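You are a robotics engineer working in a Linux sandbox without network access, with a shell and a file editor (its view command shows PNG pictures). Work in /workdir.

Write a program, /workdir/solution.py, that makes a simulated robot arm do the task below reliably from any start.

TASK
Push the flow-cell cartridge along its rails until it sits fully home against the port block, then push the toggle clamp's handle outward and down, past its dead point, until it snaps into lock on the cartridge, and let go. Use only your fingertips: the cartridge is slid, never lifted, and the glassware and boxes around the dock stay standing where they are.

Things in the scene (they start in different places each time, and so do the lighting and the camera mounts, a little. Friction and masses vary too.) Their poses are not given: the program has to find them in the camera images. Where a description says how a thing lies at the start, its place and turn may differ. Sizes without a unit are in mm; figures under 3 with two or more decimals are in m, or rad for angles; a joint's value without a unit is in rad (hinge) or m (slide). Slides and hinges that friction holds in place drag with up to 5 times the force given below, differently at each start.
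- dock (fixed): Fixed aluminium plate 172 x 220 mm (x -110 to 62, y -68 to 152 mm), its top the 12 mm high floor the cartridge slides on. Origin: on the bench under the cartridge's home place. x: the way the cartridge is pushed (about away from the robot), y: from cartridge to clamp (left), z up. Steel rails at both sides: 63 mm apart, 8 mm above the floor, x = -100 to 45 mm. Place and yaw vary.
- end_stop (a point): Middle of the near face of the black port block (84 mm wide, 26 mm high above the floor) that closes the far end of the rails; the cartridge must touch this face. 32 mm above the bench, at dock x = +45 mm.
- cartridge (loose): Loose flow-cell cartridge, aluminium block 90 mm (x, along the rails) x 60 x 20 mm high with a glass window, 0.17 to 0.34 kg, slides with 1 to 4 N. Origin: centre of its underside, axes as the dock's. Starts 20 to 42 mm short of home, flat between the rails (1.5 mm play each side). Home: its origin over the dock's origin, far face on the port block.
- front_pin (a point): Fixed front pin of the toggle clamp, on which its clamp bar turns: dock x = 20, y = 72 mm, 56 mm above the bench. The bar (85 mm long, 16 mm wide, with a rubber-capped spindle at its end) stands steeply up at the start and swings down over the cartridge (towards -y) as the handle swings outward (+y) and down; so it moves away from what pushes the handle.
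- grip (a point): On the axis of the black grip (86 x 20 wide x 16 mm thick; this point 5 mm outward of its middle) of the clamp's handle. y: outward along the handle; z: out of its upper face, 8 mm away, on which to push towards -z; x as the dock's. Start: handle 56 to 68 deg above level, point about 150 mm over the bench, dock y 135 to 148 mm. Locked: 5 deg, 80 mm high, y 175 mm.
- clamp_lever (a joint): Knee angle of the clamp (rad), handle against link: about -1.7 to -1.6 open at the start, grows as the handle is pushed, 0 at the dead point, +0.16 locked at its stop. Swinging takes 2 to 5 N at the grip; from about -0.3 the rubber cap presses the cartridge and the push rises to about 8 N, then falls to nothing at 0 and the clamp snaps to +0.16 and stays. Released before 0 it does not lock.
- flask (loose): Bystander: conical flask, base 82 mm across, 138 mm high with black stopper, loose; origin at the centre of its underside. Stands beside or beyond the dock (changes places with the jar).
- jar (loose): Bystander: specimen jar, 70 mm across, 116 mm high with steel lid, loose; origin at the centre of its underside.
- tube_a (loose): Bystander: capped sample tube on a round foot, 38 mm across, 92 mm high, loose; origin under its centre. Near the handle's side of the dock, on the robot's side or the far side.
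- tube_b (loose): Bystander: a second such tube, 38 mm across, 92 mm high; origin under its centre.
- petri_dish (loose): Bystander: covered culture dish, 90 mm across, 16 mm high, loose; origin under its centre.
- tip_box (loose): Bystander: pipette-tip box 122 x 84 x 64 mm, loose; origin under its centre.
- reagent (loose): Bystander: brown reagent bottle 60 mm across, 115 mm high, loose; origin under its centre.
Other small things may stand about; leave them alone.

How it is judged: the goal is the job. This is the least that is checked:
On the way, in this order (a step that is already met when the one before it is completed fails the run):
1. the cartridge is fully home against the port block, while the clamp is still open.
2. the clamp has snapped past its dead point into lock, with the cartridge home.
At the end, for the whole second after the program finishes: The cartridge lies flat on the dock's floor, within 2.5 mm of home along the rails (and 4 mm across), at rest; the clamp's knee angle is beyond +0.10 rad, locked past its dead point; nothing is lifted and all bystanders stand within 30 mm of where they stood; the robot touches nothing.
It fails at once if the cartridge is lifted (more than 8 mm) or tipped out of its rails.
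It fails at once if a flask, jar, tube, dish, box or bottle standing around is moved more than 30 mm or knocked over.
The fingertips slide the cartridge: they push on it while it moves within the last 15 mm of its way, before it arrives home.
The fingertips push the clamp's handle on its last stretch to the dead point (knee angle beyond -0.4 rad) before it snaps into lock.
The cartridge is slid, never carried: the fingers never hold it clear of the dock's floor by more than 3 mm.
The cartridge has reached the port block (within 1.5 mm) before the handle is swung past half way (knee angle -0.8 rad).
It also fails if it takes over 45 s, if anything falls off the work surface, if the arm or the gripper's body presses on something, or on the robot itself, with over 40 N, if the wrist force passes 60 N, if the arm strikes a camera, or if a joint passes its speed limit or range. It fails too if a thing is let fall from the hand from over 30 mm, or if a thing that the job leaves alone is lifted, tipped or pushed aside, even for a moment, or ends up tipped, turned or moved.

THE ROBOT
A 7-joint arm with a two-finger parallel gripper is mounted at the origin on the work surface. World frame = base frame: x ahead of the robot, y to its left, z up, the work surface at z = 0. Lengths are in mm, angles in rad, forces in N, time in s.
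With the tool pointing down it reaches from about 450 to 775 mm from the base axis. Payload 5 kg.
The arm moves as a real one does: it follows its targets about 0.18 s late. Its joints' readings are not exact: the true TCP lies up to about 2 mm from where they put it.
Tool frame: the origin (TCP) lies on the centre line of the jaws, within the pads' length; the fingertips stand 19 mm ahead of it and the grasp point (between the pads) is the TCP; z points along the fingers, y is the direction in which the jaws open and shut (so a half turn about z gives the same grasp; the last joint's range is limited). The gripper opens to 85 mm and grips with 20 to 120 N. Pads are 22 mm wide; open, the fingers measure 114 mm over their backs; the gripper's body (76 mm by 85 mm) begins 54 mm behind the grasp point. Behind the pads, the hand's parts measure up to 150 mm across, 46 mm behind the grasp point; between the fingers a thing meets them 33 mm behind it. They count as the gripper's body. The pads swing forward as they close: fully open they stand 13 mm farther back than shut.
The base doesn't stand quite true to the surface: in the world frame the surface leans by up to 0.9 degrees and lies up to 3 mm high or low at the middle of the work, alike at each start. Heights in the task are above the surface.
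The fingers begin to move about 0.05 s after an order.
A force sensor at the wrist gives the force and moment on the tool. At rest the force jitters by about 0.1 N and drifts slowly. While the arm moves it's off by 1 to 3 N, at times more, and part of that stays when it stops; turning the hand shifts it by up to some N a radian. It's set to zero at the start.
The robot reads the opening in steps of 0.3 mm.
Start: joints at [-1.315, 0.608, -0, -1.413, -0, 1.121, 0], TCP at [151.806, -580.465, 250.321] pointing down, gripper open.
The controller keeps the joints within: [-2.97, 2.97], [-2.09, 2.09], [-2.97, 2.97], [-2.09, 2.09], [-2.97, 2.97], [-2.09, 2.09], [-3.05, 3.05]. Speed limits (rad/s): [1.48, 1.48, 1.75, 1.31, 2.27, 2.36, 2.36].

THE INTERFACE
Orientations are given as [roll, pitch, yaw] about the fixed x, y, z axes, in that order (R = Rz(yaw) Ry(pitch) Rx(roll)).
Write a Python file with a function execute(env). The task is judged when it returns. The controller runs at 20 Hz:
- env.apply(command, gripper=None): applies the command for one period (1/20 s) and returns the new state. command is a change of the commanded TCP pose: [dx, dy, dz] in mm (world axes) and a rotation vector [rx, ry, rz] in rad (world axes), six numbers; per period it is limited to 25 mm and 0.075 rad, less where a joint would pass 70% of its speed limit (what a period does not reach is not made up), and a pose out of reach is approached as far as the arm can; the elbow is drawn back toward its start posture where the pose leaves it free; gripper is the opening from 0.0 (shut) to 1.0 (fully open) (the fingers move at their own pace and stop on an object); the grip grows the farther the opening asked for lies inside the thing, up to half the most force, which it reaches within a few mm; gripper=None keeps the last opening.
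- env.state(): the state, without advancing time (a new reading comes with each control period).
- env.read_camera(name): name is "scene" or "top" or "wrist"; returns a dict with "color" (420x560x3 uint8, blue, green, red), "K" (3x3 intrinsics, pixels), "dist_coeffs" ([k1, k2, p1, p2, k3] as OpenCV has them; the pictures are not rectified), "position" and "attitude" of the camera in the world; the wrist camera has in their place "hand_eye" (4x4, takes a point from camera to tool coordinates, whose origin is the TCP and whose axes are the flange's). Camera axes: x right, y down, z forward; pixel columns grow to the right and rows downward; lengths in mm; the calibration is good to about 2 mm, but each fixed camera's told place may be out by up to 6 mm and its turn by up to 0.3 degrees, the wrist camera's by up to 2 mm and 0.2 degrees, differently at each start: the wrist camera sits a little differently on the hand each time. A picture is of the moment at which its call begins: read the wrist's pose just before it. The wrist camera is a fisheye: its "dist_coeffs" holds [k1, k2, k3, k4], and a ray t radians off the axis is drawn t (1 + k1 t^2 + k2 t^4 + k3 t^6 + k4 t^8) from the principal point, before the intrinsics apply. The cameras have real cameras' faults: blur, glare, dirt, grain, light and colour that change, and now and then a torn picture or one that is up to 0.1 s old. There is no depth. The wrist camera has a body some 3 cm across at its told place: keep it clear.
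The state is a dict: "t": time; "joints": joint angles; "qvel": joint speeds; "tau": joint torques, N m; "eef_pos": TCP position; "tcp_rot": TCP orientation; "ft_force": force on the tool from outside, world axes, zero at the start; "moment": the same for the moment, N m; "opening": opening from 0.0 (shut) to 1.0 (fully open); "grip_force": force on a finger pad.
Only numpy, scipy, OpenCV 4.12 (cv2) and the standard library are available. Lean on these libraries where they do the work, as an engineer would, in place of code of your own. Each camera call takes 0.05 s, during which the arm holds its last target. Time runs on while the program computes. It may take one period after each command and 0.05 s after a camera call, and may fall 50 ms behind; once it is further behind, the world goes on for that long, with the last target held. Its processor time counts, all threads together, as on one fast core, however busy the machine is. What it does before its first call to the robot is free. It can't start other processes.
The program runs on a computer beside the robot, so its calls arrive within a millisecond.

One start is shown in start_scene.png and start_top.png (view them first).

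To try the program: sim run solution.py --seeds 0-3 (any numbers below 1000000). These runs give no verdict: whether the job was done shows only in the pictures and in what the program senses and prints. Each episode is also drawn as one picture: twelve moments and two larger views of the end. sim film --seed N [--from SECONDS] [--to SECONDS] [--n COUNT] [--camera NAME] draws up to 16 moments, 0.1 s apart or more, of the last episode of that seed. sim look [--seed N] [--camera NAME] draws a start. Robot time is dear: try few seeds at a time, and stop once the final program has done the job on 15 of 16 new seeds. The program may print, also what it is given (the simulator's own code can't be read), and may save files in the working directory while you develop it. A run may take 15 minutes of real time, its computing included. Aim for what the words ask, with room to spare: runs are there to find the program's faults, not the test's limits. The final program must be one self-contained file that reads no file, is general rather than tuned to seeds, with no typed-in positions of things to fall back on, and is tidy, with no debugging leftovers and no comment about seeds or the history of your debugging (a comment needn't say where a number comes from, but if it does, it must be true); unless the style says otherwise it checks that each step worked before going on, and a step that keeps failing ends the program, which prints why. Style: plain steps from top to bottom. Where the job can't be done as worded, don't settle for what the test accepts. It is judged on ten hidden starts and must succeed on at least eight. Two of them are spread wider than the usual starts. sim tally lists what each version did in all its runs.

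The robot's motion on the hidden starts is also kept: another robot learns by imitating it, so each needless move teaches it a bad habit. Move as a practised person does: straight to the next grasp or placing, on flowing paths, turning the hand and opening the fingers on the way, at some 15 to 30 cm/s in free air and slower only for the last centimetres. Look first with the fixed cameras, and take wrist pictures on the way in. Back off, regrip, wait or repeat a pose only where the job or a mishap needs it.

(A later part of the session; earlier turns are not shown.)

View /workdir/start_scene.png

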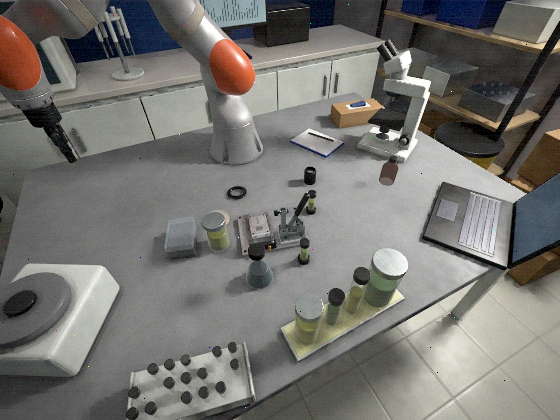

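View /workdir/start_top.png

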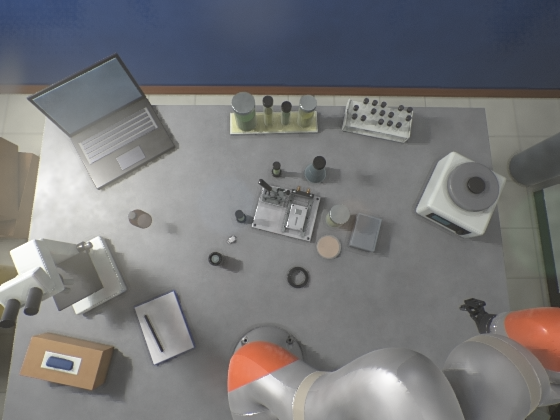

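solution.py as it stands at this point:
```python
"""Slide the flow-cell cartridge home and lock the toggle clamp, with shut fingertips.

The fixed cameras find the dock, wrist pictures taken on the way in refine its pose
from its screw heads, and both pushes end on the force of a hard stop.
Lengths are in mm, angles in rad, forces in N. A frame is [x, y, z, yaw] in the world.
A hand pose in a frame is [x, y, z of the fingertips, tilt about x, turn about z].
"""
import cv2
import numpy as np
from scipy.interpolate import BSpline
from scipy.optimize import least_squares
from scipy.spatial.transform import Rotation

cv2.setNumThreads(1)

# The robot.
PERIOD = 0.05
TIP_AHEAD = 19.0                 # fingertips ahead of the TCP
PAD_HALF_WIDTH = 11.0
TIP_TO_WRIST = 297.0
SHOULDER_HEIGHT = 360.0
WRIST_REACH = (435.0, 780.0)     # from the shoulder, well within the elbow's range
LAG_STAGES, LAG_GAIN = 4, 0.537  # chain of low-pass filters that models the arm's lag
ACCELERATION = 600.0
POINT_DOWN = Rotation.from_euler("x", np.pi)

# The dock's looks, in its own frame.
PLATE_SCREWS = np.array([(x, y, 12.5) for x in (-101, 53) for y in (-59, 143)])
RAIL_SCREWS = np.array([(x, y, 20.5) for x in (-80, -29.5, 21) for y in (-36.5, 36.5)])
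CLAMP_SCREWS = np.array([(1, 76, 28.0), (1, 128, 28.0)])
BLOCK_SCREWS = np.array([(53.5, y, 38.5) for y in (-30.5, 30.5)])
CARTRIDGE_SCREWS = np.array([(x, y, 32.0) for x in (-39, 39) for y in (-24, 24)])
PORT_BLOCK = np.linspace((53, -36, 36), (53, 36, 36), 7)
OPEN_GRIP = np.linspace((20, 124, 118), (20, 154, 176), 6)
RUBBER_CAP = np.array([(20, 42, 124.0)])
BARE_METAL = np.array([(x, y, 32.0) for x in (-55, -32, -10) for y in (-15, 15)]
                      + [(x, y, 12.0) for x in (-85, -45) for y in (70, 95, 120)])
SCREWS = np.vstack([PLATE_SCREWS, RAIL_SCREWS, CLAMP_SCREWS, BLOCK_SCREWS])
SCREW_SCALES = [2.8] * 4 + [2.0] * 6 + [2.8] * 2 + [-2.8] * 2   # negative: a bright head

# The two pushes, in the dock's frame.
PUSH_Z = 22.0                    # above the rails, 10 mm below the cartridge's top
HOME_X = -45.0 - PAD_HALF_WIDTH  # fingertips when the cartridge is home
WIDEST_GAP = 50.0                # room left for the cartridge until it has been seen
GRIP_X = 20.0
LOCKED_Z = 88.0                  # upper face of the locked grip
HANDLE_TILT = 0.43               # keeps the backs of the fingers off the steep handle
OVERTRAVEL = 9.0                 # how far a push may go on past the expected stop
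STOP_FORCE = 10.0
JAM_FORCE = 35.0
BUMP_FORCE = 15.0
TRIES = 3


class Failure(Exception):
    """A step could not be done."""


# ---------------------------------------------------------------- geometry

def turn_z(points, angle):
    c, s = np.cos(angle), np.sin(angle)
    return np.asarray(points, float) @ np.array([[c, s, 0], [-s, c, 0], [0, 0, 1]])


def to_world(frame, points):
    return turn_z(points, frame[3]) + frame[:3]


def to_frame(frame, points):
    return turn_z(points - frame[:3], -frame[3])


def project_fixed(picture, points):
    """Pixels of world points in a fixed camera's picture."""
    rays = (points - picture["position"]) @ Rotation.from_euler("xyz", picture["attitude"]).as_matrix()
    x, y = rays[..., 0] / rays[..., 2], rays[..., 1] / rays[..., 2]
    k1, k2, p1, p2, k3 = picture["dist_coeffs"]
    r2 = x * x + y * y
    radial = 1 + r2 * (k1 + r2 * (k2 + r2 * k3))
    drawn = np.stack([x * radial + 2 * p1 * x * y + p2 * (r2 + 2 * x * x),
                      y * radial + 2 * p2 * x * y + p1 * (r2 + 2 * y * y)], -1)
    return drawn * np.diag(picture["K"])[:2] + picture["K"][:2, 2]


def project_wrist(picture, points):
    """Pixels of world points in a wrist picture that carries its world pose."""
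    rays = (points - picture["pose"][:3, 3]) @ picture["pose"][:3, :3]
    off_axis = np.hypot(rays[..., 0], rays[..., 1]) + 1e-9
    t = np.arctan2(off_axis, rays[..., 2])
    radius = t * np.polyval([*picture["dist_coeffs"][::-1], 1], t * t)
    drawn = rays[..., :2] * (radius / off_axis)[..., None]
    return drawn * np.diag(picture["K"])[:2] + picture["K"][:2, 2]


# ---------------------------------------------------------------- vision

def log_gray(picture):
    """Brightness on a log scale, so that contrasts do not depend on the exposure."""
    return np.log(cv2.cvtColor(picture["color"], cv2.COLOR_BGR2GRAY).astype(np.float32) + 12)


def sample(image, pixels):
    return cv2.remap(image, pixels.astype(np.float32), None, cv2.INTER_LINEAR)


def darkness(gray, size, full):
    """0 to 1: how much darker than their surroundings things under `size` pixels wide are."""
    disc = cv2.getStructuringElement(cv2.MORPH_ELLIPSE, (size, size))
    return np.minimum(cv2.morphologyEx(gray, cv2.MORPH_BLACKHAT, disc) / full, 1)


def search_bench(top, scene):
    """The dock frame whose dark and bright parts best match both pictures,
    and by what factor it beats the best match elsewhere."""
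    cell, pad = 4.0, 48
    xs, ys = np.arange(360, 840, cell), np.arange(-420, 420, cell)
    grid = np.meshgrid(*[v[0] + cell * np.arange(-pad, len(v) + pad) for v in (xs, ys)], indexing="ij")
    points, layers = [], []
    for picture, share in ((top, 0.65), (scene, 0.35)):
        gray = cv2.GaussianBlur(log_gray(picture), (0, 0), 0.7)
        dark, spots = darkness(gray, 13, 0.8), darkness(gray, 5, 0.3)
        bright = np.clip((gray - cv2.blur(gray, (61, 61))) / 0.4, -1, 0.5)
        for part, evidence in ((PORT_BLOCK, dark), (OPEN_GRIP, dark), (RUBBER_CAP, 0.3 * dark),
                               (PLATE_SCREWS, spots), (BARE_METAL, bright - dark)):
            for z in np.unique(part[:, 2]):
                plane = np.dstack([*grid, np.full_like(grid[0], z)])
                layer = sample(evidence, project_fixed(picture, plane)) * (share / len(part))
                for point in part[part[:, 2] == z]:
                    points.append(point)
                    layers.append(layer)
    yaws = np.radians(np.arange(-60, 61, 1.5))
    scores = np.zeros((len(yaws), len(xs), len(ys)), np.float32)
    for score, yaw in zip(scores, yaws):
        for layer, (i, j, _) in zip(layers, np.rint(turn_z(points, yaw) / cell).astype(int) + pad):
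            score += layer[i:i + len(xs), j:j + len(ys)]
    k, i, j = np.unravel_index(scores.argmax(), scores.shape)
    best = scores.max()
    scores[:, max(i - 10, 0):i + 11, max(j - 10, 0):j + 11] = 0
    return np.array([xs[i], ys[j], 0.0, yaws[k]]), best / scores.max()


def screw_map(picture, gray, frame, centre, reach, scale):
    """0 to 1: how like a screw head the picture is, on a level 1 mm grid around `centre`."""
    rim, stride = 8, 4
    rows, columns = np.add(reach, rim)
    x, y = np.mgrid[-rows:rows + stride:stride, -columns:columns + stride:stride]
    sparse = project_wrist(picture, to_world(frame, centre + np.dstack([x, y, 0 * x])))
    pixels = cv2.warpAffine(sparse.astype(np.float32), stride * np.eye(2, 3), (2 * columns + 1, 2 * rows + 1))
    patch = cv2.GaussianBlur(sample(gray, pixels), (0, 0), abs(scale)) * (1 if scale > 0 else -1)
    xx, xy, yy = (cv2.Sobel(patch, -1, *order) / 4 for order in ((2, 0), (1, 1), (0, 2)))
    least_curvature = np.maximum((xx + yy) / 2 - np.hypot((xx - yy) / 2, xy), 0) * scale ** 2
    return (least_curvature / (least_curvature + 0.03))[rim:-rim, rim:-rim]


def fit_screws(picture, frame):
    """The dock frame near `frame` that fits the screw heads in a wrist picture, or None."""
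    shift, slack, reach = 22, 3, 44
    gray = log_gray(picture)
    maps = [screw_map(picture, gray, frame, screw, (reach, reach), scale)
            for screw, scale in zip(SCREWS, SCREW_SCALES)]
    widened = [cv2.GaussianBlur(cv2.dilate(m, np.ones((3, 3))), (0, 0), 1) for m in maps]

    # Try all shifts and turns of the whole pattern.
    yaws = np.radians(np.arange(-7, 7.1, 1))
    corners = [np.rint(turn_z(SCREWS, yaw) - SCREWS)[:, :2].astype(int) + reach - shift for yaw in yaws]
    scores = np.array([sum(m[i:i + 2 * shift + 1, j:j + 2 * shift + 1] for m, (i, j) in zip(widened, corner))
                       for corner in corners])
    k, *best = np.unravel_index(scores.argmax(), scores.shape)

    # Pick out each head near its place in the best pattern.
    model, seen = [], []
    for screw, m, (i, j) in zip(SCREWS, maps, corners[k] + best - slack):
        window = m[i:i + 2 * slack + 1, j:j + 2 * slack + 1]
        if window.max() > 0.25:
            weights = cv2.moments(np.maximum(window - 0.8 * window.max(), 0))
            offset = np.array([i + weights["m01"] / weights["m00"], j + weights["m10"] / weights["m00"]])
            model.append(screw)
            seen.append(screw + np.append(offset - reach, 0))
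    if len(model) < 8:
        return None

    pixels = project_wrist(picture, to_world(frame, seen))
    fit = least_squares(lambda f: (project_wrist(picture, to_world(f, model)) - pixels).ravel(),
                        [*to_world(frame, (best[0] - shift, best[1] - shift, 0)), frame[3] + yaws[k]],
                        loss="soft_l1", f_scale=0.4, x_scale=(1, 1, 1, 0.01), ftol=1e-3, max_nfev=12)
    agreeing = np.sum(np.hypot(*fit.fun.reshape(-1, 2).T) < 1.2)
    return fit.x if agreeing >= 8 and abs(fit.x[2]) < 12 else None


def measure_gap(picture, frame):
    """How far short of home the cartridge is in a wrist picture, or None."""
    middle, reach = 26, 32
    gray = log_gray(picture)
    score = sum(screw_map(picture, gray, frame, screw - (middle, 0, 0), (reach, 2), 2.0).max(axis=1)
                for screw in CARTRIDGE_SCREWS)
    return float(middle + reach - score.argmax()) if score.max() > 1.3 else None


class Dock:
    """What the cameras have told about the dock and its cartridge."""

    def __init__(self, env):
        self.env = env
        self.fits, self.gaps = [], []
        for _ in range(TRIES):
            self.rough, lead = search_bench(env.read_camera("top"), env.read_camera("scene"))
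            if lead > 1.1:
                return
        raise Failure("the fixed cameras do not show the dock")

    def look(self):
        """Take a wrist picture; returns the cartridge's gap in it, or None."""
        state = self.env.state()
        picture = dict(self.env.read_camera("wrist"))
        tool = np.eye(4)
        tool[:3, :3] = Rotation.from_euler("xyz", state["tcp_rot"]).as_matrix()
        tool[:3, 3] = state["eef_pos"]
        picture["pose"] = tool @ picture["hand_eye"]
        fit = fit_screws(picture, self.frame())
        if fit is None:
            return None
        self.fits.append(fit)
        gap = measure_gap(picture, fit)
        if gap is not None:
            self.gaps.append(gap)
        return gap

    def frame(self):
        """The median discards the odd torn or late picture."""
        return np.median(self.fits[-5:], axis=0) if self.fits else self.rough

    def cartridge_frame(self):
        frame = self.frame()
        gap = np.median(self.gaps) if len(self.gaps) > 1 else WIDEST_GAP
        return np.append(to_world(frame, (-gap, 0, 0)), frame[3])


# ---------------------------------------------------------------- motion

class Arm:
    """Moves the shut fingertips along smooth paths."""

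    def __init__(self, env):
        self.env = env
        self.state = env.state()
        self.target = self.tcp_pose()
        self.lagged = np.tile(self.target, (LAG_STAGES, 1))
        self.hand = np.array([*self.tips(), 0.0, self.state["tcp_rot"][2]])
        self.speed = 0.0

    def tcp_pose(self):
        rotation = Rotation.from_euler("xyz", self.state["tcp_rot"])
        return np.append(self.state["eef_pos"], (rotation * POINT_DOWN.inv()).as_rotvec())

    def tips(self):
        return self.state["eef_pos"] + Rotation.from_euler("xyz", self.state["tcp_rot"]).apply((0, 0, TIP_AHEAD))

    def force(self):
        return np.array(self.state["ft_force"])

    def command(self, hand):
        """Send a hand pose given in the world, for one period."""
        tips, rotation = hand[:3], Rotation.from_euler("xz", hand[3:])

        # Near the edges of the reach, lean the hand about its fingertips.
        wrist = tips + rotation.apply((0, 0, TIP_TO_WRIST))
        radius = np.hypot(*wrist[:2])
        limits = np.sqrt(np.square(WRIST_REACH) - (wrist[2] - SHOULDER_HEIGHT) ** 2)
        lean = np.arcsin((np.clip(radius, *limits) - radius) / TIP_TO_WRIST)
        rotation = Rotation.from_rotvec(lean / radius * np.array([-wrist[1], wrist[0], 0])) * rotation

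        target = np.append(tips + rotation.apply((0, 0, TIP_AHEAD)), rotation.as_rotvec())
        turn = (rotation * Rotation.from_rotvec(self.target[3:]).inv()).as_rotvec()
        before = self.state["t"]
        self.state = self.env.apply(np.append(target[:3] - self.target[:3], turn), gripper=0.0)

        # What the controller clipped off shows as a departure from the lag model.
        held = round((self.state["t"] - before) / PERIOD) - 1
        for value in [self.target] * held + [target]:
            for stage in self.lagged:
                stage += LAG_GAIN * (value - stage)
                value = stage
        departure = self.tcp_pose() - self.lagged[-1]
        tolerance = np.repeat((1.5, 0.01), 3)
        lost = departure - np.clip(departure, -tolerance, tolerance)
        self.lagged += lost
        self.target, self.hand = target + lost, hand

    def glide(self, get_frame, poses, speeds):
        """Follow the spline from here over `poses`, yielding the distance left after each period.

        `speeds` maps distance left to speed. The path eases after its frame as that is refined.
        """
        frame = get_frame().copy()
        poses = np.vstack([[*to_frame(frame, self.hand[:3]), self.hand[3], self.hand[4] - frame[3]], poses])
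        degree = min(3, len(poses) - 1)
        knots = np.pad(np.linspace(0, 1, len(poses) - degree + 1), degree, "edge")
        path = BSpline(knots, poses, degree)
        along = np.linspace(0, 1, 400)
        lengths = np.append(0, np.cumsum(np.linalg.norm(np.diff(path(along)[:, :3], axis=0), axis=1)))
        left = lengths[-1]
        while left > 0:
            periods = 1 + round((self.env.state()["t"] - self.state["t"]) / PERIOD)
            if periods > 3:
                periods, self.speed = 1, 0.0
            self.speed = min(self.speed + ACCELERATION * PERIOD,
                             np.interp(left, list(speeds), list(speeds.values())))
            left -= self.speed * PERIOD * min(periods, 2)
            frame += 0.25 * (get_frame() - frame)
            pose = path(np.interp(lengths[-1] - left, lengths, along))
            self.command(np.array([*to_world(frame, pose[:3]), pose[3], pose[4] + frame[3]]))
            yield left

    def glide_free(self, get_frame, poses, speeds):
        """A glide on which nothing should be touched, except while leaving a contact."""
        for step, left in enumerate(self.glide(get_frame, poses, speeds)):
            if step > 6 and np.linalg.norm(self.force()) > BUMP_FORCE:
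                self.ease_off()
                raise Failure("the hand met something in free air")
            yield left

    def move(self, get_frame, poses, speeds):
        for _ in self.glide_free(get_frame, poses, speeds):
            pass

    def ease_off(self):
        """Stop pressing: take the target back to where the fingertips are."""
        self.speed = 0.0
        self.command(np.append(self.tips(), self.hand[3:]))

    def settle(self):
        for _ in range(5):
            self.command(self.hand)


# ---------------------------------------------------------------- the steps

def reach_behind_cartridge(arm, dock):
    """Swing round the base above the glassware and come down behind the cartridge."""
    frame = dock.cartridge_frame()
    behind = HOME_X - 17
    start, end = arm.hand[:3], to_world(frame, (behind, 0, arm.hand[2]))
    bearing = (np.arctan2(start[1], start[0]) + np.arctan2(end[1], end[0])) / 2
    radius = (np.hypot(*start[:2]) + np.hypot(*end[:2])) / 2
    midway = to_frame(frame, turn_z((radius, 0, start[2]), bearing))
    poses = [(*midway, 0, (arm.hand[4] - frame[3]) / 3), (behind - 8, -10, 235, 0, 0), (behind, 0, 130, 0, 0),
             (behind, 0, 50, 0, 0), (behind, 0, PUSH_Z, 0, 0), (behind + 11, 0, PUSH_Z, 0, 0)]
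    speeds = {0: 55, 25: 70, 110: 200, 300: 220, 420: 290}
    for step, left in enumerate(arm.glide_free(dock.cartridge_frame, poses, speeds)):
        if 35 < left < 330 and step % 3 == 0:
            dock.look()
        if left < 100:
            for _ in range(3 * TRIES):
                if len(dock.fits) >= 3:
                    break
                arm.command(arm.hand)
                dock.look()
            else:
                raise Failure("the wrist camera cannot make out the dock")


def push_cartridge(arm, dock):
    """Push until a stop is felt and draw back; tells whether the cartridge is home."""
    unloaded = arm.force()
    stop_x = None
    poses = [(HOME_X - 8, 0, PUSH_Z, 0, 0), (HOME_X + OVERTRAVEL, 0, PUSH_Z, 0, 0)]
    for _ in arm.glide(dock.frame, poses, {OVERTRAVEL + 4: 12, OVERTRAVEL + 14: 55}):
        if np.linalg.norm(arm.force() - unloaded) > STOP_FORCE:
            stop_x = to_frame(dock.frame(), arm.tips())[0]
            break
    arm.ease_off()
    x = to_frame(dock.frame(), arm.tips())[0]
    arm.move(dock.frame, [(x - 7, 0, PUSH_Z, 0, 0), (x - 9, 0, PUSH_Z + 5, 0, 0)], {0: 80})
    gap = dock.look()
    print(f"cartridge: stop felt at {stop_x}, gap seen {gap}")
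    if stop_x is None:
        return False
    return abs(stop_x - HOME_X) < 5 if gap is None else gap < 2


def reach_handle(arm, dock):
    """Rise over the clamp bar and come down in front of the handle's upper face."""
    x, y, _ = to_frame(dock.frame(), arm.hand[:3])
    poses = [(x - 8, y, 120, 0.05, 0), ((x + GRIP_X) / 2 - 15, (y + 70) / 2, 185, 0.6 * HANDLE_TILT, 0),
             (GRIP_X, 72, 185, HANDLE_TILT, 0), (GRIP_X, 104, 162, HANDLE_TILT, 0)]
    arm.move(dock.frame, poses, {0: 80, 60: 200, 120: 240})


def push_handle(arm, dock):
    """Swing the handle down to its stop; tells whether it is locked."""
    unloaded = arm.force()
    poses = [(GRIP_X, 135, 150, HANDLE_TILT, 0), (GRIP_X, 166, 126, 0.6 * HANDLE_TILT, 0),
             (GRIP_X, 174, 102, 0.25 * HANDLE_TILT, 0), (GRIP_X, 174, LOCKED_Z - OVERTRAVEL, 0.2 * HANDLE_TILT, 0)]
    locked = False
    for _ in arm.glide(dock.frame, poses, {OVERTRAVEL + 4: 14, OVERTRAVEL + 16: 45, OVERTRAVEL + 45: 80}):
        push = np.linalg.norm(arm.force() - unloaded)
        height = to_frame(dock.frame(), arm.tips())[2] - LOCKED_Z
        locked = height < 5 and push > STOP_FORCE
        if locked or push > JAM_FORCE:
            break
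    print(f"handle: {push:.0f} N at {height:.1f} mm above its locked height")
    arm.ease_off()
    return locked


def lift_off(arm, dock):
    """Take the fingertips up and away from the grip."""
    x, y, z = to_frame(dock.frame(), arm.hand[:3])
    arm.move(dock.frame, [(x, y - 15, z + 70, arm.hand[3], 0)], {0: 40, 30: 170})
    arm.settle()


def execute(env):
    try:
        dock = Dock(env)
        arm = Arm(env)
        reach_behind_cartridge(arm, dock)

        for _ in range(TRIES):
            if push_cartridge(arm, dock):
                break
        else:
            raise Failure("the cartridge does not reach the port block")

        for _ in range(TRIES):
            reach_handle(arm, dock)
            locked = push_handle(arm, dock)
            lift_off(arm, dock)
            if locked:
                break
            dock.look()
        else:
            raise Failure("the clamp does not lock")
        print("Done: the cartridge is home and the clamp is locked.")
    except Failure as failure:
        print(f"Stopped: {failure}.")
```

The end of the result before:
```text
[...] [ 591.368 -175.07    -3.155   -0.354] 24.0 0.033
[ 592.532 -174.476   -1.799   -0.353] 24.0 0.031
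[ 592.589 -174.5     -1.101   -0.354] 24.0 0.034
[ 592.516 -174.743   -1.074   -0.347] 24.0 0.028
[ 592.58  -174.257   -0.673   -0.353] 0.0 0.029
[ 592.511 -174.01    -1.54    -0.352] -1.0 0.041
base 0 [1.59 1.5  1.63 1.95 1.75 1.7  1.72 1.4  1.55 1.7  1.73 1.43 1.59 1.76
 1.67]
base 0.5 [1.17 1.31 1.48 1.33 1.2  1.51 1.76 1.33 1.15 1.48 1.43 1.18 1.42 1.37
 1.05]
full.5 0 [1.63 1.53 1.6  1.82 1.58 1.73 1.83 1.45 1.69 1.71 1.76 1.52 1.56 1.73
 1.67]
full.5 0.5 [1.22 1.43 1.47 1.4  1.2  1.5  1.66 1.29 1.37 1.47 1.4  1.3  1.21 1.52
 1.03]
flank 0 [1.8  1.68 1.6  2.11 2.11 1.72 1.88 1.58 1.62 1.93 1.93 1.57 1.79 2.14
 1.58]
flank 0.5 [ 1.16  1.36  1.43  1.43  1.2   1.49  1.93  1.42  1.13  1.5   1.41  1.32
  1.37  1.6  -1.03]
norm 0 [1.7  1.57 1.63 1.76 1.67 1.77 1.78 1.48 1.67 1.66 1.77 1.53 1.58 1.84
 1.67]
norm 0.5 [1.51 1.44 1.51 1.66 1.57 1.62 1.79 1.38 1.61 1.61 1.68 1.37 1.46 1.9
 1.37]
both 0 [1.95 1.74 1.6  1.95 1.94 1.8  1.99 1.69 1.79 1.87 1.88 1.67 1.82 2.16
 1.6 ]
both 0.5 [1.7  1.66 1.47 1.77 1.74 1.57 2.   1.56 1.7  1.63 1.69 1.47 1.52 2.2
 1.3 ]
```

```bash
cd /workdir; python3 - <<'E'
s=open('solution.py').read()
s=s.replace('''        dark, spots = darkness(gray, 13, 0.8), darkness(gray, 5, 0.3)
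''','''        contrast = np.sqrt(cv2.blur((gray - cv2.blur(gray, (41, 41))) ** 2, (41, 41))) + 0.05
        dark, spots = darkness(gray, 13, 2 * contrast), darkness(gray, 5, 0.8 * contrast)
''').replace("if lead > 1.1","if lead > 1.15")
open('solution.py','w').write(s)
E
cat solution.py wrap.txt > dev.py; sim run dev.py --seeds 0,9
cat > an.py <<'E'
import sys,pickle,numpy as np,solution as S
from scipy.spatial.transform import Rotation as Ro
np.set_printoptions(suppress=True,linewidth=200)
d=pickle.load(open('data/r%s.pkl'%sys.argv[1],'rb'));f=d['frame'];print(np.round(d['fits'],3));pp=None
for s,c in d['log'][::int(sys.argv[2])]:
    R=Ro.from_euler('xyz',s['tcp_rot']);tip=S.to_frame(f,s['eef_pos']+R.apply([0,0,19]))
    v=0 if pp is None else np.linalg.norm(tip-pp[0])/(s['t']-pp[1]);pp=tip,s['t']
    print('%.2f'%s['t'],tip.round(1),'v%.0f'%v,S.turn_z(s['ft_force'],-f[3]).round(1),S.turn_z(R.apply([0,0,1]),-f[3])[:2].round(2),'j4 %.2f'%s['joints'][3],'%.2f'%np.max(abs(s['qvel'])/[1.48,1.48,1.75,1.31,2.27,2.36,2.36]))
E
```

```text
seed 0: ran (11.05 s)
  peaks (forces smoothed over 0.04 s; joint_speed as a share of its limit): {'wrist_N': 19.89, 'joint_speed': 0.41}
  printed:
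    cartridge: stop felt at -53.70787074086276, gap seen -1.0
    handle: 12 N at 2.9 mm above its locked height
    Done: the cartridge is home and the clamp is locked.
    key 588_-180 rough [ 5.88e+02 -1.80e+02  0.00e+00 -4.19e-01] fit [ 5.9269e+02 -1.7423e+02 -2.7100e+00 -3.5400e-01] gaps [24.0, 24.0, 24.0, 24.0, 24.0, -1.0] 9 of 9
seed 9: ran (11.06 s, 0.06 s of it while the program computed)
  peaks (forces smoothed over 0.04 s; joint_speed as a share of its limit): {'wrist_N': 19.04, 'joint_speed': 0.42}
  printed:
    cartridge: stop felt at -55.35413529525492, gap seen 0.0
    handle: 12 N at 2.1 mm above its locked height
    Done: the cartridge is home and the clamp is locked.
    key 568_-96 rough [ 5.68e+02 -9.60e+01  0.00e+00  2.36e-01] fit [ 5.65046e+02 -9.86850e+01 -1.18700e+00  2.17000e-01] gaps [26.0, 26.0, 26.0, 26.0, 26.0, 26.0, 26.0, 0.0] 9 of 9
seed 0 drawn, picture: /workdir/pics/film_19_0.png
seed 9 drawn, picture: /workdir/pics/film_19_9.png
2 run
```

```bash
cd /workdir; python3 an.py 588_-180 1
```

View /workdir/pics/film_19_0.png

```text
[[ 596.8   -172.034   -3.118   -0.349]
 [ 596.021 -172.48    -2.903   -0.353]
 [ 594.83  -172.744   -1.699   -0.353]
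 [ 594.04  -173.301   -2.052   -0.351]
 [ 593.323 -173.723   -3.185   -0.354]
 [ 592.997 -174.23    -2.891   -0.354]
 [ 592.69  -174.258   -2.71    -0.35 ]
 [ 592.574 -174.315   -1.917   -0.354]
 [ 592.29  -173.815   -1.211   -0.34 ]]
0.15 [-272.9 -533.7  234. ] v0 [-0.1 -0.   0.1] [ 0. -0.] j4 -1.41 0.00
0.20 [-272.8 -533.5  234. ] v5 [-0.8 -0.4 -0.1] [ 0. -0.] j4 -1.41 0.01
0.25 [-272.4 -532.8  234. ] v16 [-0.5 -0.8 -0.2] [-0. -0.] j4 -1.41 0.03
0.30 [-271.6 -531.3  234. ] v34 [-1.1 -1.4  0.3] [-0. -0.] j4 -1.42 0.05
0.35 [-270.2 -528.8  234. ] v58 [-1.2  0.1  0.7] [-0.  0.] j4 -1.42 0.08
0.40 [-268.1 -525.3  234. ] v83 [-1.4 -1.4  0.6] [-0. -0.] j4 -1.43 0.11
0.45 [-265.3 -520.5  234. ] v110 [-0.6 -1.   0.6] [-0. -0.] j4 -1.44 0.13
0.50 [-261.8 -514.5  234. ] v139 [-0.9 -1.2  0.4] [-0. -0.] j4 -1.45 0.16
0.55 [-257.6 -507.2  234. ] v168 [-1.2 -0.7 -1.5] [-0. -0.] j4 -1.46 0.19
0.60 [-252.8 -498.6  234. ] v198 [-1.7 -1.8 -0. ] [-0. -0.] j4 -1.47 0.21
0.65 [-247.3 -488.7  234. ] v226 [-1.7  0.3  0.2] [0. 0.] j4 -1.49 0.23
0.70 [-241.3 -477.8  234.1] v249 [-1.6 -1.3 -0.1] [0. 0.] j4 -1.50 0.24
0.75 [-235.  -466.2  234.1] v265 [-2.1 -2.3  0.9] [0. 0.] j4 -1.52 0.24
0.80 [-228.7 -454.   234.1] v275 [-1.2 -0.4 -1. ] [0. 0.] j4 -1.53 0.24
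0.85 [-222.3 -441.5  234.1] v281 [ 0.5 -1.5  0.2] [0. 0.] j4 -1.55 0.24
0.90 [-216.  -428.7  234.1] v285 [-0.8 -1.3 -0.4] [0. 0.] j4 -1.56 0.24
0.95 [-209.8 -415.8  234.1] v287 [-0.7 -1.5 -1. ] [0. 0.] j4 -1.58 0.25
1.00 [-203.7 -402.7  234.1] v288 [-0.4  0.1 -1.1] [0. 0.] j4 -1.59 0.25
1.05 [-197.7 -389.6  234.1] v289 [-0.4  0.   0.2] [0. 0.] j4 -1.60 0.26
1.10 [-191.9 -376.3  234.1] v289 [-0.3 -0.2 -0.5] [0. 0.] j4 -1.62 0.26
1.15 [-186.3 -362.9  234.1] v290 [ 0.3  0.1 -0.1] [0. 0.] j4 -1.63 0.27
1.20 [-180.8 -349.5  234. ] v290 [ 0.3  1.3 -0.7] [0. 0.] j4 -1.64 0.27
1.25 [-175.6 -336.   234. ] v290 [-0.8 -0.5  0.2] [0. 0.] j4 -1.65 0.27
1.30 [-170.5 -322.4  233.9] v290 [-2.  -1.  -0.4] [0. 0.] j4 -1.66 0.28
1.35 [-165.7 -308.8  233.8] v290 [-1.5  0.5 -2.1] [0. 0.] j4 -1.67 0.28
1.40 [-161.1 -295.   233.7] v290 [-1.2  1.5 -0.6] [0. 0.] j4 -1.68 0.28
1.45 [-156.7 -281.2  233.6] v290 [-0.1 -1.8 -0.3] [0. 0.] j4 -1.69 0.29
1.50 [-152.6 -267.3  233.4] v290 [-0.6  1.3 -0.1] [0. 0.] j4 -1.69 0.29
1.55 [-148.8 -253.4  233.2] v288 [-1.   0.7  0.3] [0. 0.] j4 -1.70 0.29
1.60 [-145.3 -239.7  232.9] v284 [-0.8  1.1  0.3] [0. 0.] j4 -1.71 0.29
1.65 [-142.1 -226.1  232.6] v278 [-0.4  1.1  1. ] [0. 0.] j4 -1.72 0.29
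1.70 [-139.3 -212.8  232.3] v272 [-0.6 -0.1 -0.1] [0. 0.] j4 -1.72 0.29
1.75 [-136.9 -199.8  231.9] v265 [-1.1  0.9 -0.6] [0. 0.] j4 -1.73 0.28
1.80 [-134.8 -187.1  231.4] v258 [-1.5  0.  -0.4] [0. 0.] j4 -1.74 0.28
1.90 [-131.8 -164.1  230.2] v232 [-0.4 -0.5  0.2] [0. 0.] j4 -1.75 0.22
1.95 [-130.2 -153.7  229.5] v212 [ 0.1 -1.3 -0.5] [ 0. -0.] j4 -1.75 0.26
2.00 [-128.1 -141.6  228.3] v247 [-0.9 -0.6  0.2] [ 0. -0.] j4 -1.75 0.27
2.10 [-124.2 -118.8  225.4] v233 [-0.8 -0.4  0.9] [0. 0.] j4 -1.76 0.22
2.15 [-123.  -108.5  223.8] v209 [-1.6 -1.2 -0.2] [ 0. -0.] j4 -1.76 0.25
2.20 [-122.3  -96.9  221.7] v237 [-2.  -1.2  0.4] [ 0. -0.] j4 -1.76 0.27
2.30 [-121.7  -75.3  217. ] v221 [-1.4  0.9  1.2] [-0.  0.] j4 -1.77 0.22
2.35 [-121.7  -65.8  214.2] v199 [-0.5 -1.6  0.3] [ 0. -0.] j4 -1.78 0.25
2.40 [-121.9  -55.2  210.2] v227 [-0.7 -0.3 -0.4] [ 0. -0.] j4 -1.78 0.27
2.50 [-122.6  -36.2  201. ] v211 [-1.6 -0.   0.4] [ 0. -0.] j4 -1.79 0.21
2.55 [-122.7  -28.6  195.4] v189 [-1.  -0.6  1.8] [ 0. -0.] j4 -1.80 0.22
2.60 [-122.8  -21.1  187.9] v212 [-1.1 -0.6  0.5] [ 0. -0.] j4 -1.80 0.22
2.70 [-122.9   -9.9  171.6] v198 [-2.5  1.2 -0.5] [-0. -0.] j4 -1.81 0.18
2.75 [-121.6   -6.4  163.3] v182 [-2.   1.4  0.5] [0. 0.] j4 -1.81 0.26
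2.80 [-118.9   -3.8  153.3] v214 [-0.6  0.3 -1.1] [0. 0.] j4 -1.81 0.31
2.90 [-112.6   -0.7  133.7] v208 [-0.  -0.7  0.5] [-0.  0.] j4 -1.80 0.26
2.95 [-109.8    0.2  124.7] v190 [-0.3  0.1  1.6] [0. 0.] j4 -1.79 0.29
3.00 [-107.3    0.7  114.8] v205 [-0.7 -2.2  0.1] [0. 0.] j4 -1.79 0.29
3.10 [-103.5    1.3   97.4] v179 [-0.4  0.8  0. ] [-0.  0.] j4 -1.78 0.21
3.15 [-102.     1.4   90.1] v149 [-0.5 -0.1 -0.1] [-0.  0.] j4 -1.78 0.21
3.20 [-100.8    1.4   82.4] v155 [-1.  -1.1 -0.7] [-0.  0.] j4 -1.78 0.21
3.30 [-99.4   1.3  69.4] v131 [-0.8 -0.9 -0.8] [-0.  0.] j4 -1.77 0.14
3.35 [-98.8   1.2  64. ] v108 [-0.8 -1.7  0.4] [-0.  0.] j4 -1.77 0.15
3.40 [-98.3   1.1  58.4] v112 [-1.5 -1.1  0.2] [-0.  0.] j4 -1.77 0.15
3.45 [-97.9   0.9  53.2] v105 [-1.4 -0.6  0.5] [-0.  0.] j4 -1.77 0.13
3.50 [-97.6   0.8  48.5] v94 [-0.8  0.1 -0.9] [-0.  0.] j4 -1.77 0.12
3.55 [-97.2   0.7  44.3] v86 [-0.7 -0.9 -1. ] [-0.  0.] j4 -1.76 0.11
3.60 [-96.7   0.6  40.4] v78 [-1.6 -0.8 -1.3] [-0.  0.] j4 -1.76 0.11
3.65 [-96.2   0.5  36.7] v74 [-1.6 -0.6 -0.8] [-0.  0.] j4 -1.76 0.10
3.70 [-95.4   0.4  33.4] v69 [-1.2 -0.7 -0.1] [-0.  0.] j4 -1.76 0.10
3.75 [-94.3   0.3  30.3] v65 [-1.5 -0.4 -0.9] [-0.  0.] j4 -1.75 0.10
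3.80 [-92.8   0.3  27.7] v60 [-1.  -0.8 -0.2] [-0.  0.] j4 -1.75 0.09
3.85 [-91.    0.2  25.7] v55 [-1.  -0.7 -0.3] [-0.  0.] j4 -1.74 0.10
3.90 [-88.8   0.2  24.3] v51 [-0.9 -0.8 -1. ] [-0.  0.] j4 -1.73 0.11
3.95 [-86.4   0.2  23.4] v51 [-1.5 -0.3 -0.5] [-0.  0.] j4 -1.73 0.12
4.00 [-83.9   0.2  22.8] v52 [-2.1 -0.1 -0.3] [-0.  0.] j4 -1.72 0.13
4.05 [-81.3   0.1  22.5] v53 [-1.1 -0.3 -0.3] [-0.  0.] j4 -1.71 0.13
4.10 [-78.6   0.1  22.3] v54 [-0.8 -0.8 -0.2] [-0. -0.] j4 -1.70 0.13
4.15 [-76.    0.1  22.2] v53 [-2.3 -0.6  0.6] [-0. -0.] j4 -1.69 0.13
4.20 [-73.3   0.1  22.1] v54 [-1.3 -0.6  1. ] [-0. -0.] j4 -1.68 0.13
4.25 [-70.7   0.1  22. ] v52 [-0.9 -0.9  1. ] [-0. -0.] j4 -1.68 0.13
4.30 [-68.3   0.1  22. ] v48 [-1.1 -0.6  0.4] [-0. -0.] j4 -1.67 0.11
4.35 [-66.2   0.1  22. ] v42 [-1.4 -1.1 -0.2] [-0. -0.] j4 -1.66 0.10
4.40 [-64.4   0.1  22. ] v35 [-2.1 -0.6  0.4] [-0. -0.] j4 -1.66 0.08
4.45 [-62.9   0.1  22. ] v30 [-1.3 -0.2  0.2] [-0. -0.] j4 -1.65 0.07
4.50 [-61.7   0.1  22. ] v24 [-1.3 -0.5  0.6] [-0. -0.] j4 -1.65 0.06
4.55 [-60.7   0.1  22. ] v20 [-1.5 -0.1  0.6] [-0. -0.] j4 -1.64 0.05
4.60 [-59.9   0.1  22. ] v17 [-1.6 -0.3  0.5] [-0. -0.] j4 -1.64 0.04
4.65 [-59.1   0.1  22. ] v15 [-1.7 -0.5  0.4] [-0. -0.] j4 -1.64 0.04
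4.70 [-58.5   0.1  22. ] v14 [-2.  -0.6  0.7] [-0. -0.] j4 -1.64 0.03
4.75 [-57.8   0.1  22. ] v13 [-1.7 -1.   0.7] [-0. -0.] j4 -1.63 0.03
4.80 [-57.2   0.1  22. ] v13 [-1.9 -0.6  0.1] [-0. -0.] j4 -1.63 0.03
4.85 [-56.5   0.1  22. ] v12 [-1.5 -0.9  0.1] [-0. -0.] j4 -1.63 0.03
4.90 [-55.9   0.1  22. ] v12 [-1.6 -0.5  0.2] [-0. -0.] j4 -1.63 0.03
4.95 [-55.3   0.1  22. ] v12 [-1.7 -0.3 -0. ] [-0. -0.] j4 -1.62 0.03
5.00 [-54.7   0.1  22. ] v12 [-1.8 -0.7  0.1] [-0. -0.] j4 -1.62 0.03
5.05 [-54.1   0.1  22. ] v12 [-1.8 -0.7  0.2] [-0. -0.] j4 -1.62 0.03
5.10 [-53.5   0.1  22. ] v12 [-5.9 -0.   1.3] [-0. -0.] j4 -1.62 0.03
5.15 [-53.4   0.1  21.9] v3 [-12.4  -0.4   8.2] [-0. -0.] j4 -1.62 0.03
5.20 [-53.3   0.1  21.9] v2 [-17.7  -0.4  13.4] [-0. -0.] j4 -1.62 0.02
5.25 [-53.3   0.1  21.9] v0 [-15.4  -1.   13.8] [-0. -0.] j4 -1.62 0.02
5.30 [-53.5   0.1  21.9] v4 [-6.5 -0.4  5.5] [-0. -0.] j4 -1.62 0.04
5.35 [-54.1   0.1  22.1] v11 [-0.1 -0.4  0.1] [-0. -0.] j4 -1.62 0.07
5.40 [-55.6   0.1  22.6] v33 [-1.2 -0.3 -1.2] [-0.  0.] j4 -1.63 0.10
5.50 [-59.3   0.1  24.8] v42 [-1.4 -0.9 -1.5] [-0.  0.] j4 -1.64 0.08
5.55 [-60.7   0.2  27.2] v56 [-1.4  0.3 -0.9] [-0.  0.] j4 -1.64 0.11
5.60 [-61.7   0.2  31.5] v89 [-1.5 -0.2 -0.8] [-0.  0.] j4 -1.65 0.15
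5.65 [-62.4   0.3  37.2] v115 [-1.7 -0.7 -0.6] [-0.    0.01] j4 -1.65 0.17
5.70 [-63.    0.5  44.2] v139 [-0.8 -0.7 -0.8] [-0.    0.01] j4 -1.65 0.20
5.75 [-63.3   0.9  52.4] v164 [-0.5 -1.  -0.6] [-0.    0.02] j4 -1.66 0.22
5.80 [-63.6   1.4  61.7] v187 [-0.7 -0.5 -0.6] [-0.    0.03] j4 -1.66 0.24
5.85 [-63.4   2.3  71.9] v206 [-0.9 -0.8 -1. ] [-0.    0.03] j4 -1.66 0.24
5.90 [-62.9   3.4  82.8] v218 [-0.9 -2.5  1. ] [-0.    0.05] j4 -1.66 0.24
5.95 [-62.    5.   93.9] v225 [ 0.  -0.   0.8] [-0.    0.06] j4 -1.65 0.22
6.00 [-60.5   7.1 105. ] v229 [-0.6  0.7  0.9] [-0.    0.08] j4 -1.64 0.19
6.05 [-58.2   9.7 116. ] v231 [-1.7 -0.5  0.6] [-0.    0.09] j4 -1.63 0.20
6.10 [-55.2  13.1 126.6] v231 [-1.7  0.2  1.4] [-0.    0.12] j4 -1.62 0.23
6.15 [-51.1  17.1 136.6] v230 [-2.5 -0.4  1.6] [-0.    0.14] j4 -1.60 0.28
6.20 [-46.2  21.8 145.8] v228 [-1.9 -1.   1.5] [-0.    0.17] j4 -1.58 0.33
6.25 [-40.3  27.  153.9] v225 [-2.5 -1.6  1.6] [-0.   0.2] j4 -1.56 0.37
6.30 [-33.7  32.6 160.8] v222 [-2.3 -2.7  1.3] [-0.    0.23] j4 -1.54 0.40
6.35 [-26.6  38.5 166.5] v216 [-1.7 -1.6  2.2] [-0.    0.26] j4 -1.51 0.41
6.40 [-19.3  44.6 171. ] v212 [-1.4 -1.   0.4] [-0.    0.28] j4 -1.48 0.41
6.45 [-12.   51.  174.1] v203 [-1.  -0.6  0.8] [-0.    0.31] j4 -1.46 0.39
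6.50 [ -5.2  57.4 175.9] v192 [-1.8 -2.1  0.4] [-0.    0.33] j4 -1.43 0.35
6.55 [  0.9  63.9 176.6] v178 [-1.3 -2.6  0.4] [-0.    0.36] j4 -1.41 0.30
6.60 [  6.   70.3 176.1] v164 [-0.4 -1.8  0.4] [0.   0.37] j4 -1.39 0.24
6.65 [ 10.1  76.3 174.9] v148 [ 0.9 -0.8  0.2] [0.   0.39] j4 -1.38 0.19
6.70 [ 13.3  82.1 173.1] v136 [ 1.3 -0.1  1.1] [0.  0.4] j4 -1.37 0.14
6.75 [ 15.7  87.4 171. ] v124 [-0.3 -0.8  0.6] [0.  0.4] j4 -1.36 0.12
6.80 [ 17.3  92.2 168.5] v113 [-0.9 -0.6 -0.5] [0.   0.41] j4 -1.36 0.09
6.85 [ 18.3  96.3 166.3] v95 [0.2 0.1 0.5] [-0.    0.41] j4 -1.35 0.07
6.90 [ 19.   99.7 164.5] v78 [-1.1 -1.1  1.6] [-0.    0.41] j4 -1.35 0.07
6.95 [ 19.4 103.  162.8] v75 [-1.2 -1.1  0.6] [-0.    0.41] j4 -1.35 0.08
7.00 [ 19.7 106.4 161.2] v75 [-1.  -0.7  0.1] [0.   0.41] j4 -1.35 0.09
7.05 [ 19.8 109.9 159.7] v78 [-0.8 -1.3  0.7] [-0.    0.41] j4 -1.35 0.10
7.10 [ 19.9 113.5 158.1] v78 [-1.  -0.2  0.8] [-0.    0.41] j4 -1.35 0.11
7.15 [ 20.  117.1 156.4] v79 [-0.8 -0.3  1.2] [-0.    0.41] j4 -1.35 0.12
7.20 [ 20.  120.6 154.7] v79 [-1.3 -0.4  0.2] [-0.    0.41] j4 -1.35 0.13
7.25 [ 20.1 124.2 152.9] v79 [-1.3 -4.3  7.6] [-0.   0.4] j4 -1.35 0.15
7.30 [ 20.1 127.7 151.1] v79 [-1.2 -2.8  4.5] [0.  0.4] j4 -1.34 0.16
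7.35 [ 20.2 131.1 149.2] v79 [-0.4 -1.3  3.5] [0.   0.39] j4 -1.34 0.17
7.40 [ 20.2 134.6 147.2] v80 [-1.2 -1.3  4.5] [0.   0.38] j4 -1.34 0.19
7.45 [ 20.2 138.  145.1] v80 [-1.5 -0.8  4.7] [-0.    0.37] j4 -1.34 0.20
7.50 [ 20.2 141.3 142.8] v80 [-1.3 -0.8  6. ] [-0.    0.36] j4 -1.34 0.22
7.55 [ 20.2 144.6 140.5] v80 [-0.8 -0.8  4.6] [-0.    0.35] j4 -1.33 0.23
7.60 [ 20.1 147.5 137.9] v79 [-1.  -5.   0.7] [-0.    0.33] j4 -1.33 0.24
7.65 [ 20.1 150.3 135.1] v78 [-1.5 -7.6  0.9] [-0.    0.32] j4 -1.33 0.26
7.70 [ 20.1 153.1 132.3] v79 [-1.3 -6.4  0.8] [-0.   0.3] j4 -1.32 0.27
7.75 [ 20.  155.8 129.4] v79 [-1.6 -6.3  2.2] [-0.    0.28] j4 -1.32 0.27
7.80 [ 20.  158.4 126.6] v77 [-0.9 -5.   2.1] [-0.    0.27] j4 -1.31 0.27
7.85 [ 20.  160.8 123.7] v75 [-0.3 -4.6  2.3] [-0.    0.25] j4 -1.31 0.26
7.90 [ 20.  162.9 120.9] v71 [-1.2 -3.5  2.6] [-0.    0.23] j4 -1.30 0.24
7.95 [ 20.  164.8 118.1] v67 [-1.6 -4.   2.5] [-0.    0.21] j4 -1.29 0.22
8.00 [ 20.  166.4 115.4] v63 [-1.6 -4.1  2.1] [-0.   0.2] j4 -1.29 0.20
8.05 [ 20.  167.8 112.7] v59 [-1.3 -3.5  1.6] [-0.    0.18] j4 -1.29 0.18
8.10 [ 20.  168.9 110.2] v55 [-1.  -4.6  3.3] [-0.    0.17] j4 -1.28 0.16
8.15 [ 20.  169.7 107.8] v52 [-1.8 -5.9  3.1] [-0.    0.16] j4 -1.28 0.14
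8.20 [ 20.  170.5 105.4] v49 [-1.9 -4.7  3.3] [-0.    0.15] j4 -1.27 0.12
8.25 [ 20.  171.2 103.3] v45 [-1.1 -4.8  2.9] [-0.    0.14] j4 -1.27 0.10
8.30 [ 20.  171.7 101.3] v41 [-0.8 -3.6  2.4] [-0.    0.13] j4 -1.27 0.09
8.35 [ 20.  172.1  99.5] v37 [-1.3 -3.9  2.4] [-0.    0.13] j4 -1.27 0.07
8.40 [ 20.  172.5  97.9] v33 [-1.3 -2.5  2. ] [-0.    0.12] j4 -1.26 0.06
8.45 [ 20.  172.8  96.5] v29 [-1.5 -2.1  1.6] [-0.    0.12] j4 -1.26 0.05
8.50 [ 20.  173.   95.2] v25 [-0.9 -1.2  0.9] [-0.    0.11] j4 -1.26 0.04
8.55 [ 20.  173.2  94.1] v22 [-1.1 -1.1  0.7] [-0.    0.11] j4 -1.26 0.03
8.60 [ 20.  173.3  93.2] v20 [-0.8 -1.   0.5] [-0.    0.11] j4 -1.26 0.03
8.65 [ 20.  173.4  92.3] v17 [-0.9 -1.   0.6] [-0.    0.11] j4 -1.26 0.03
8.70 [ 20.  173.6  91.5] v16 [-1.4 -0.4  4.2] [0.  0.1] j4 -1.26 0.02
8.75 [ 20.1 173.7  90.9] v12 [-2.1 -0.7 11.4] [0.  0.1] j4 -1.26 0.02
8.80 [ 20.2 173.7  90.5] v10 [-3.2 -1.5 17. ] [0.  0.1] j4 -1.26 0.02
8.85 [ 20.3 173.8  90.4] v2 [-4.1 -2.1 17. ] [0.  0.1] j4 -1.26 0.01
8.90 [ 20.2 173.7  90.8] v8 [-3.4 -1.4  9.4] [0.  0.1] j4 -1.26 0.01
8.95 [ 20.1 173.5  91.7] v17 [-1.9 -0.9 -0.8] [0.  0.1] j4 -1.26 0.02
9.00 [ 20.  173.   93.3] v35 [-1.  -1.1 -0.5] [-0.   0.1] j4 -1.26 0.05
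9.05 [ 20.  172.5  96.2] v59 [-1.5 -1.1 -1.2] [-0.   0.1] j4 -1.26 0.07
9.10 [ 20.  171.6 100.3] v84 [-1.4 -0.6 -1.4] [-0.   0.1] j4 -1.26 0.10
9.15 [ 20.  170.5 105.7] v110 [-0.5  0.1 -0.6] [-0.   0.1] j4 -1.26 0.12
9.20 [ 20.1 169.1 112.1] v131 [-0.5 -1.1 -1.2] [-0.   0.1] j4 -1.26 0.14
9.25 [ 20.2 167.6 119.3] v146 [-0.7 -0.5 -0.1] [-0.   0.1] j4 -1.26 0.14
9.30 [ 20.3 166.  126.7] v151 [-1.  -1.  -0.6] [-0.   0.1] j4 -1.25 0.14
9.35 [ 20.3 164.5 133.8] v146 [-0.2 -0.4  0.1] [0.  0.1] j4 -1.25 0.13
9.40 [ 20.4 163.2 140.3] v132 [-1.9 -1.3  1.5] [0.  0.1] j4 -1.25 0.11
9.45 [ 20.4 161.9 145.9] v115 [-0.8 -0.5  1.3] [0.  0.1] j4 -1.25 0.10
9.50 [ 20.3 160.9 150.6] v96 [-1.4 -0.6  0.7] [0.  0.1] j4 -1.25 0.08
9.55 [ 20.3 160.1 154.2] v75 [-0.9 -0.7  0.5] [0.  0.1] j4 -1.25 0.06
9.60 [ 20.3 159.6 156.8] v52 [-0.2 -1.   1.6] [0.  0.1] j4 -1.25 0.04
9.65 [ 20.3 159.2 158.4] v33 [-0.5 -1.2  0.6] [0.  0.1] j4 -1.25 0.03
9.70 [ 20.2 159.  159.4] v21 [-0.7 -0.9  0.1] [0.  0.1] j4 -1.25 0.02
9.75 [ 20.2 158.9 160. ] v12 [-0.8 -1.1 -0. ] [0.  0.1] j4 -1.25 0.01
```

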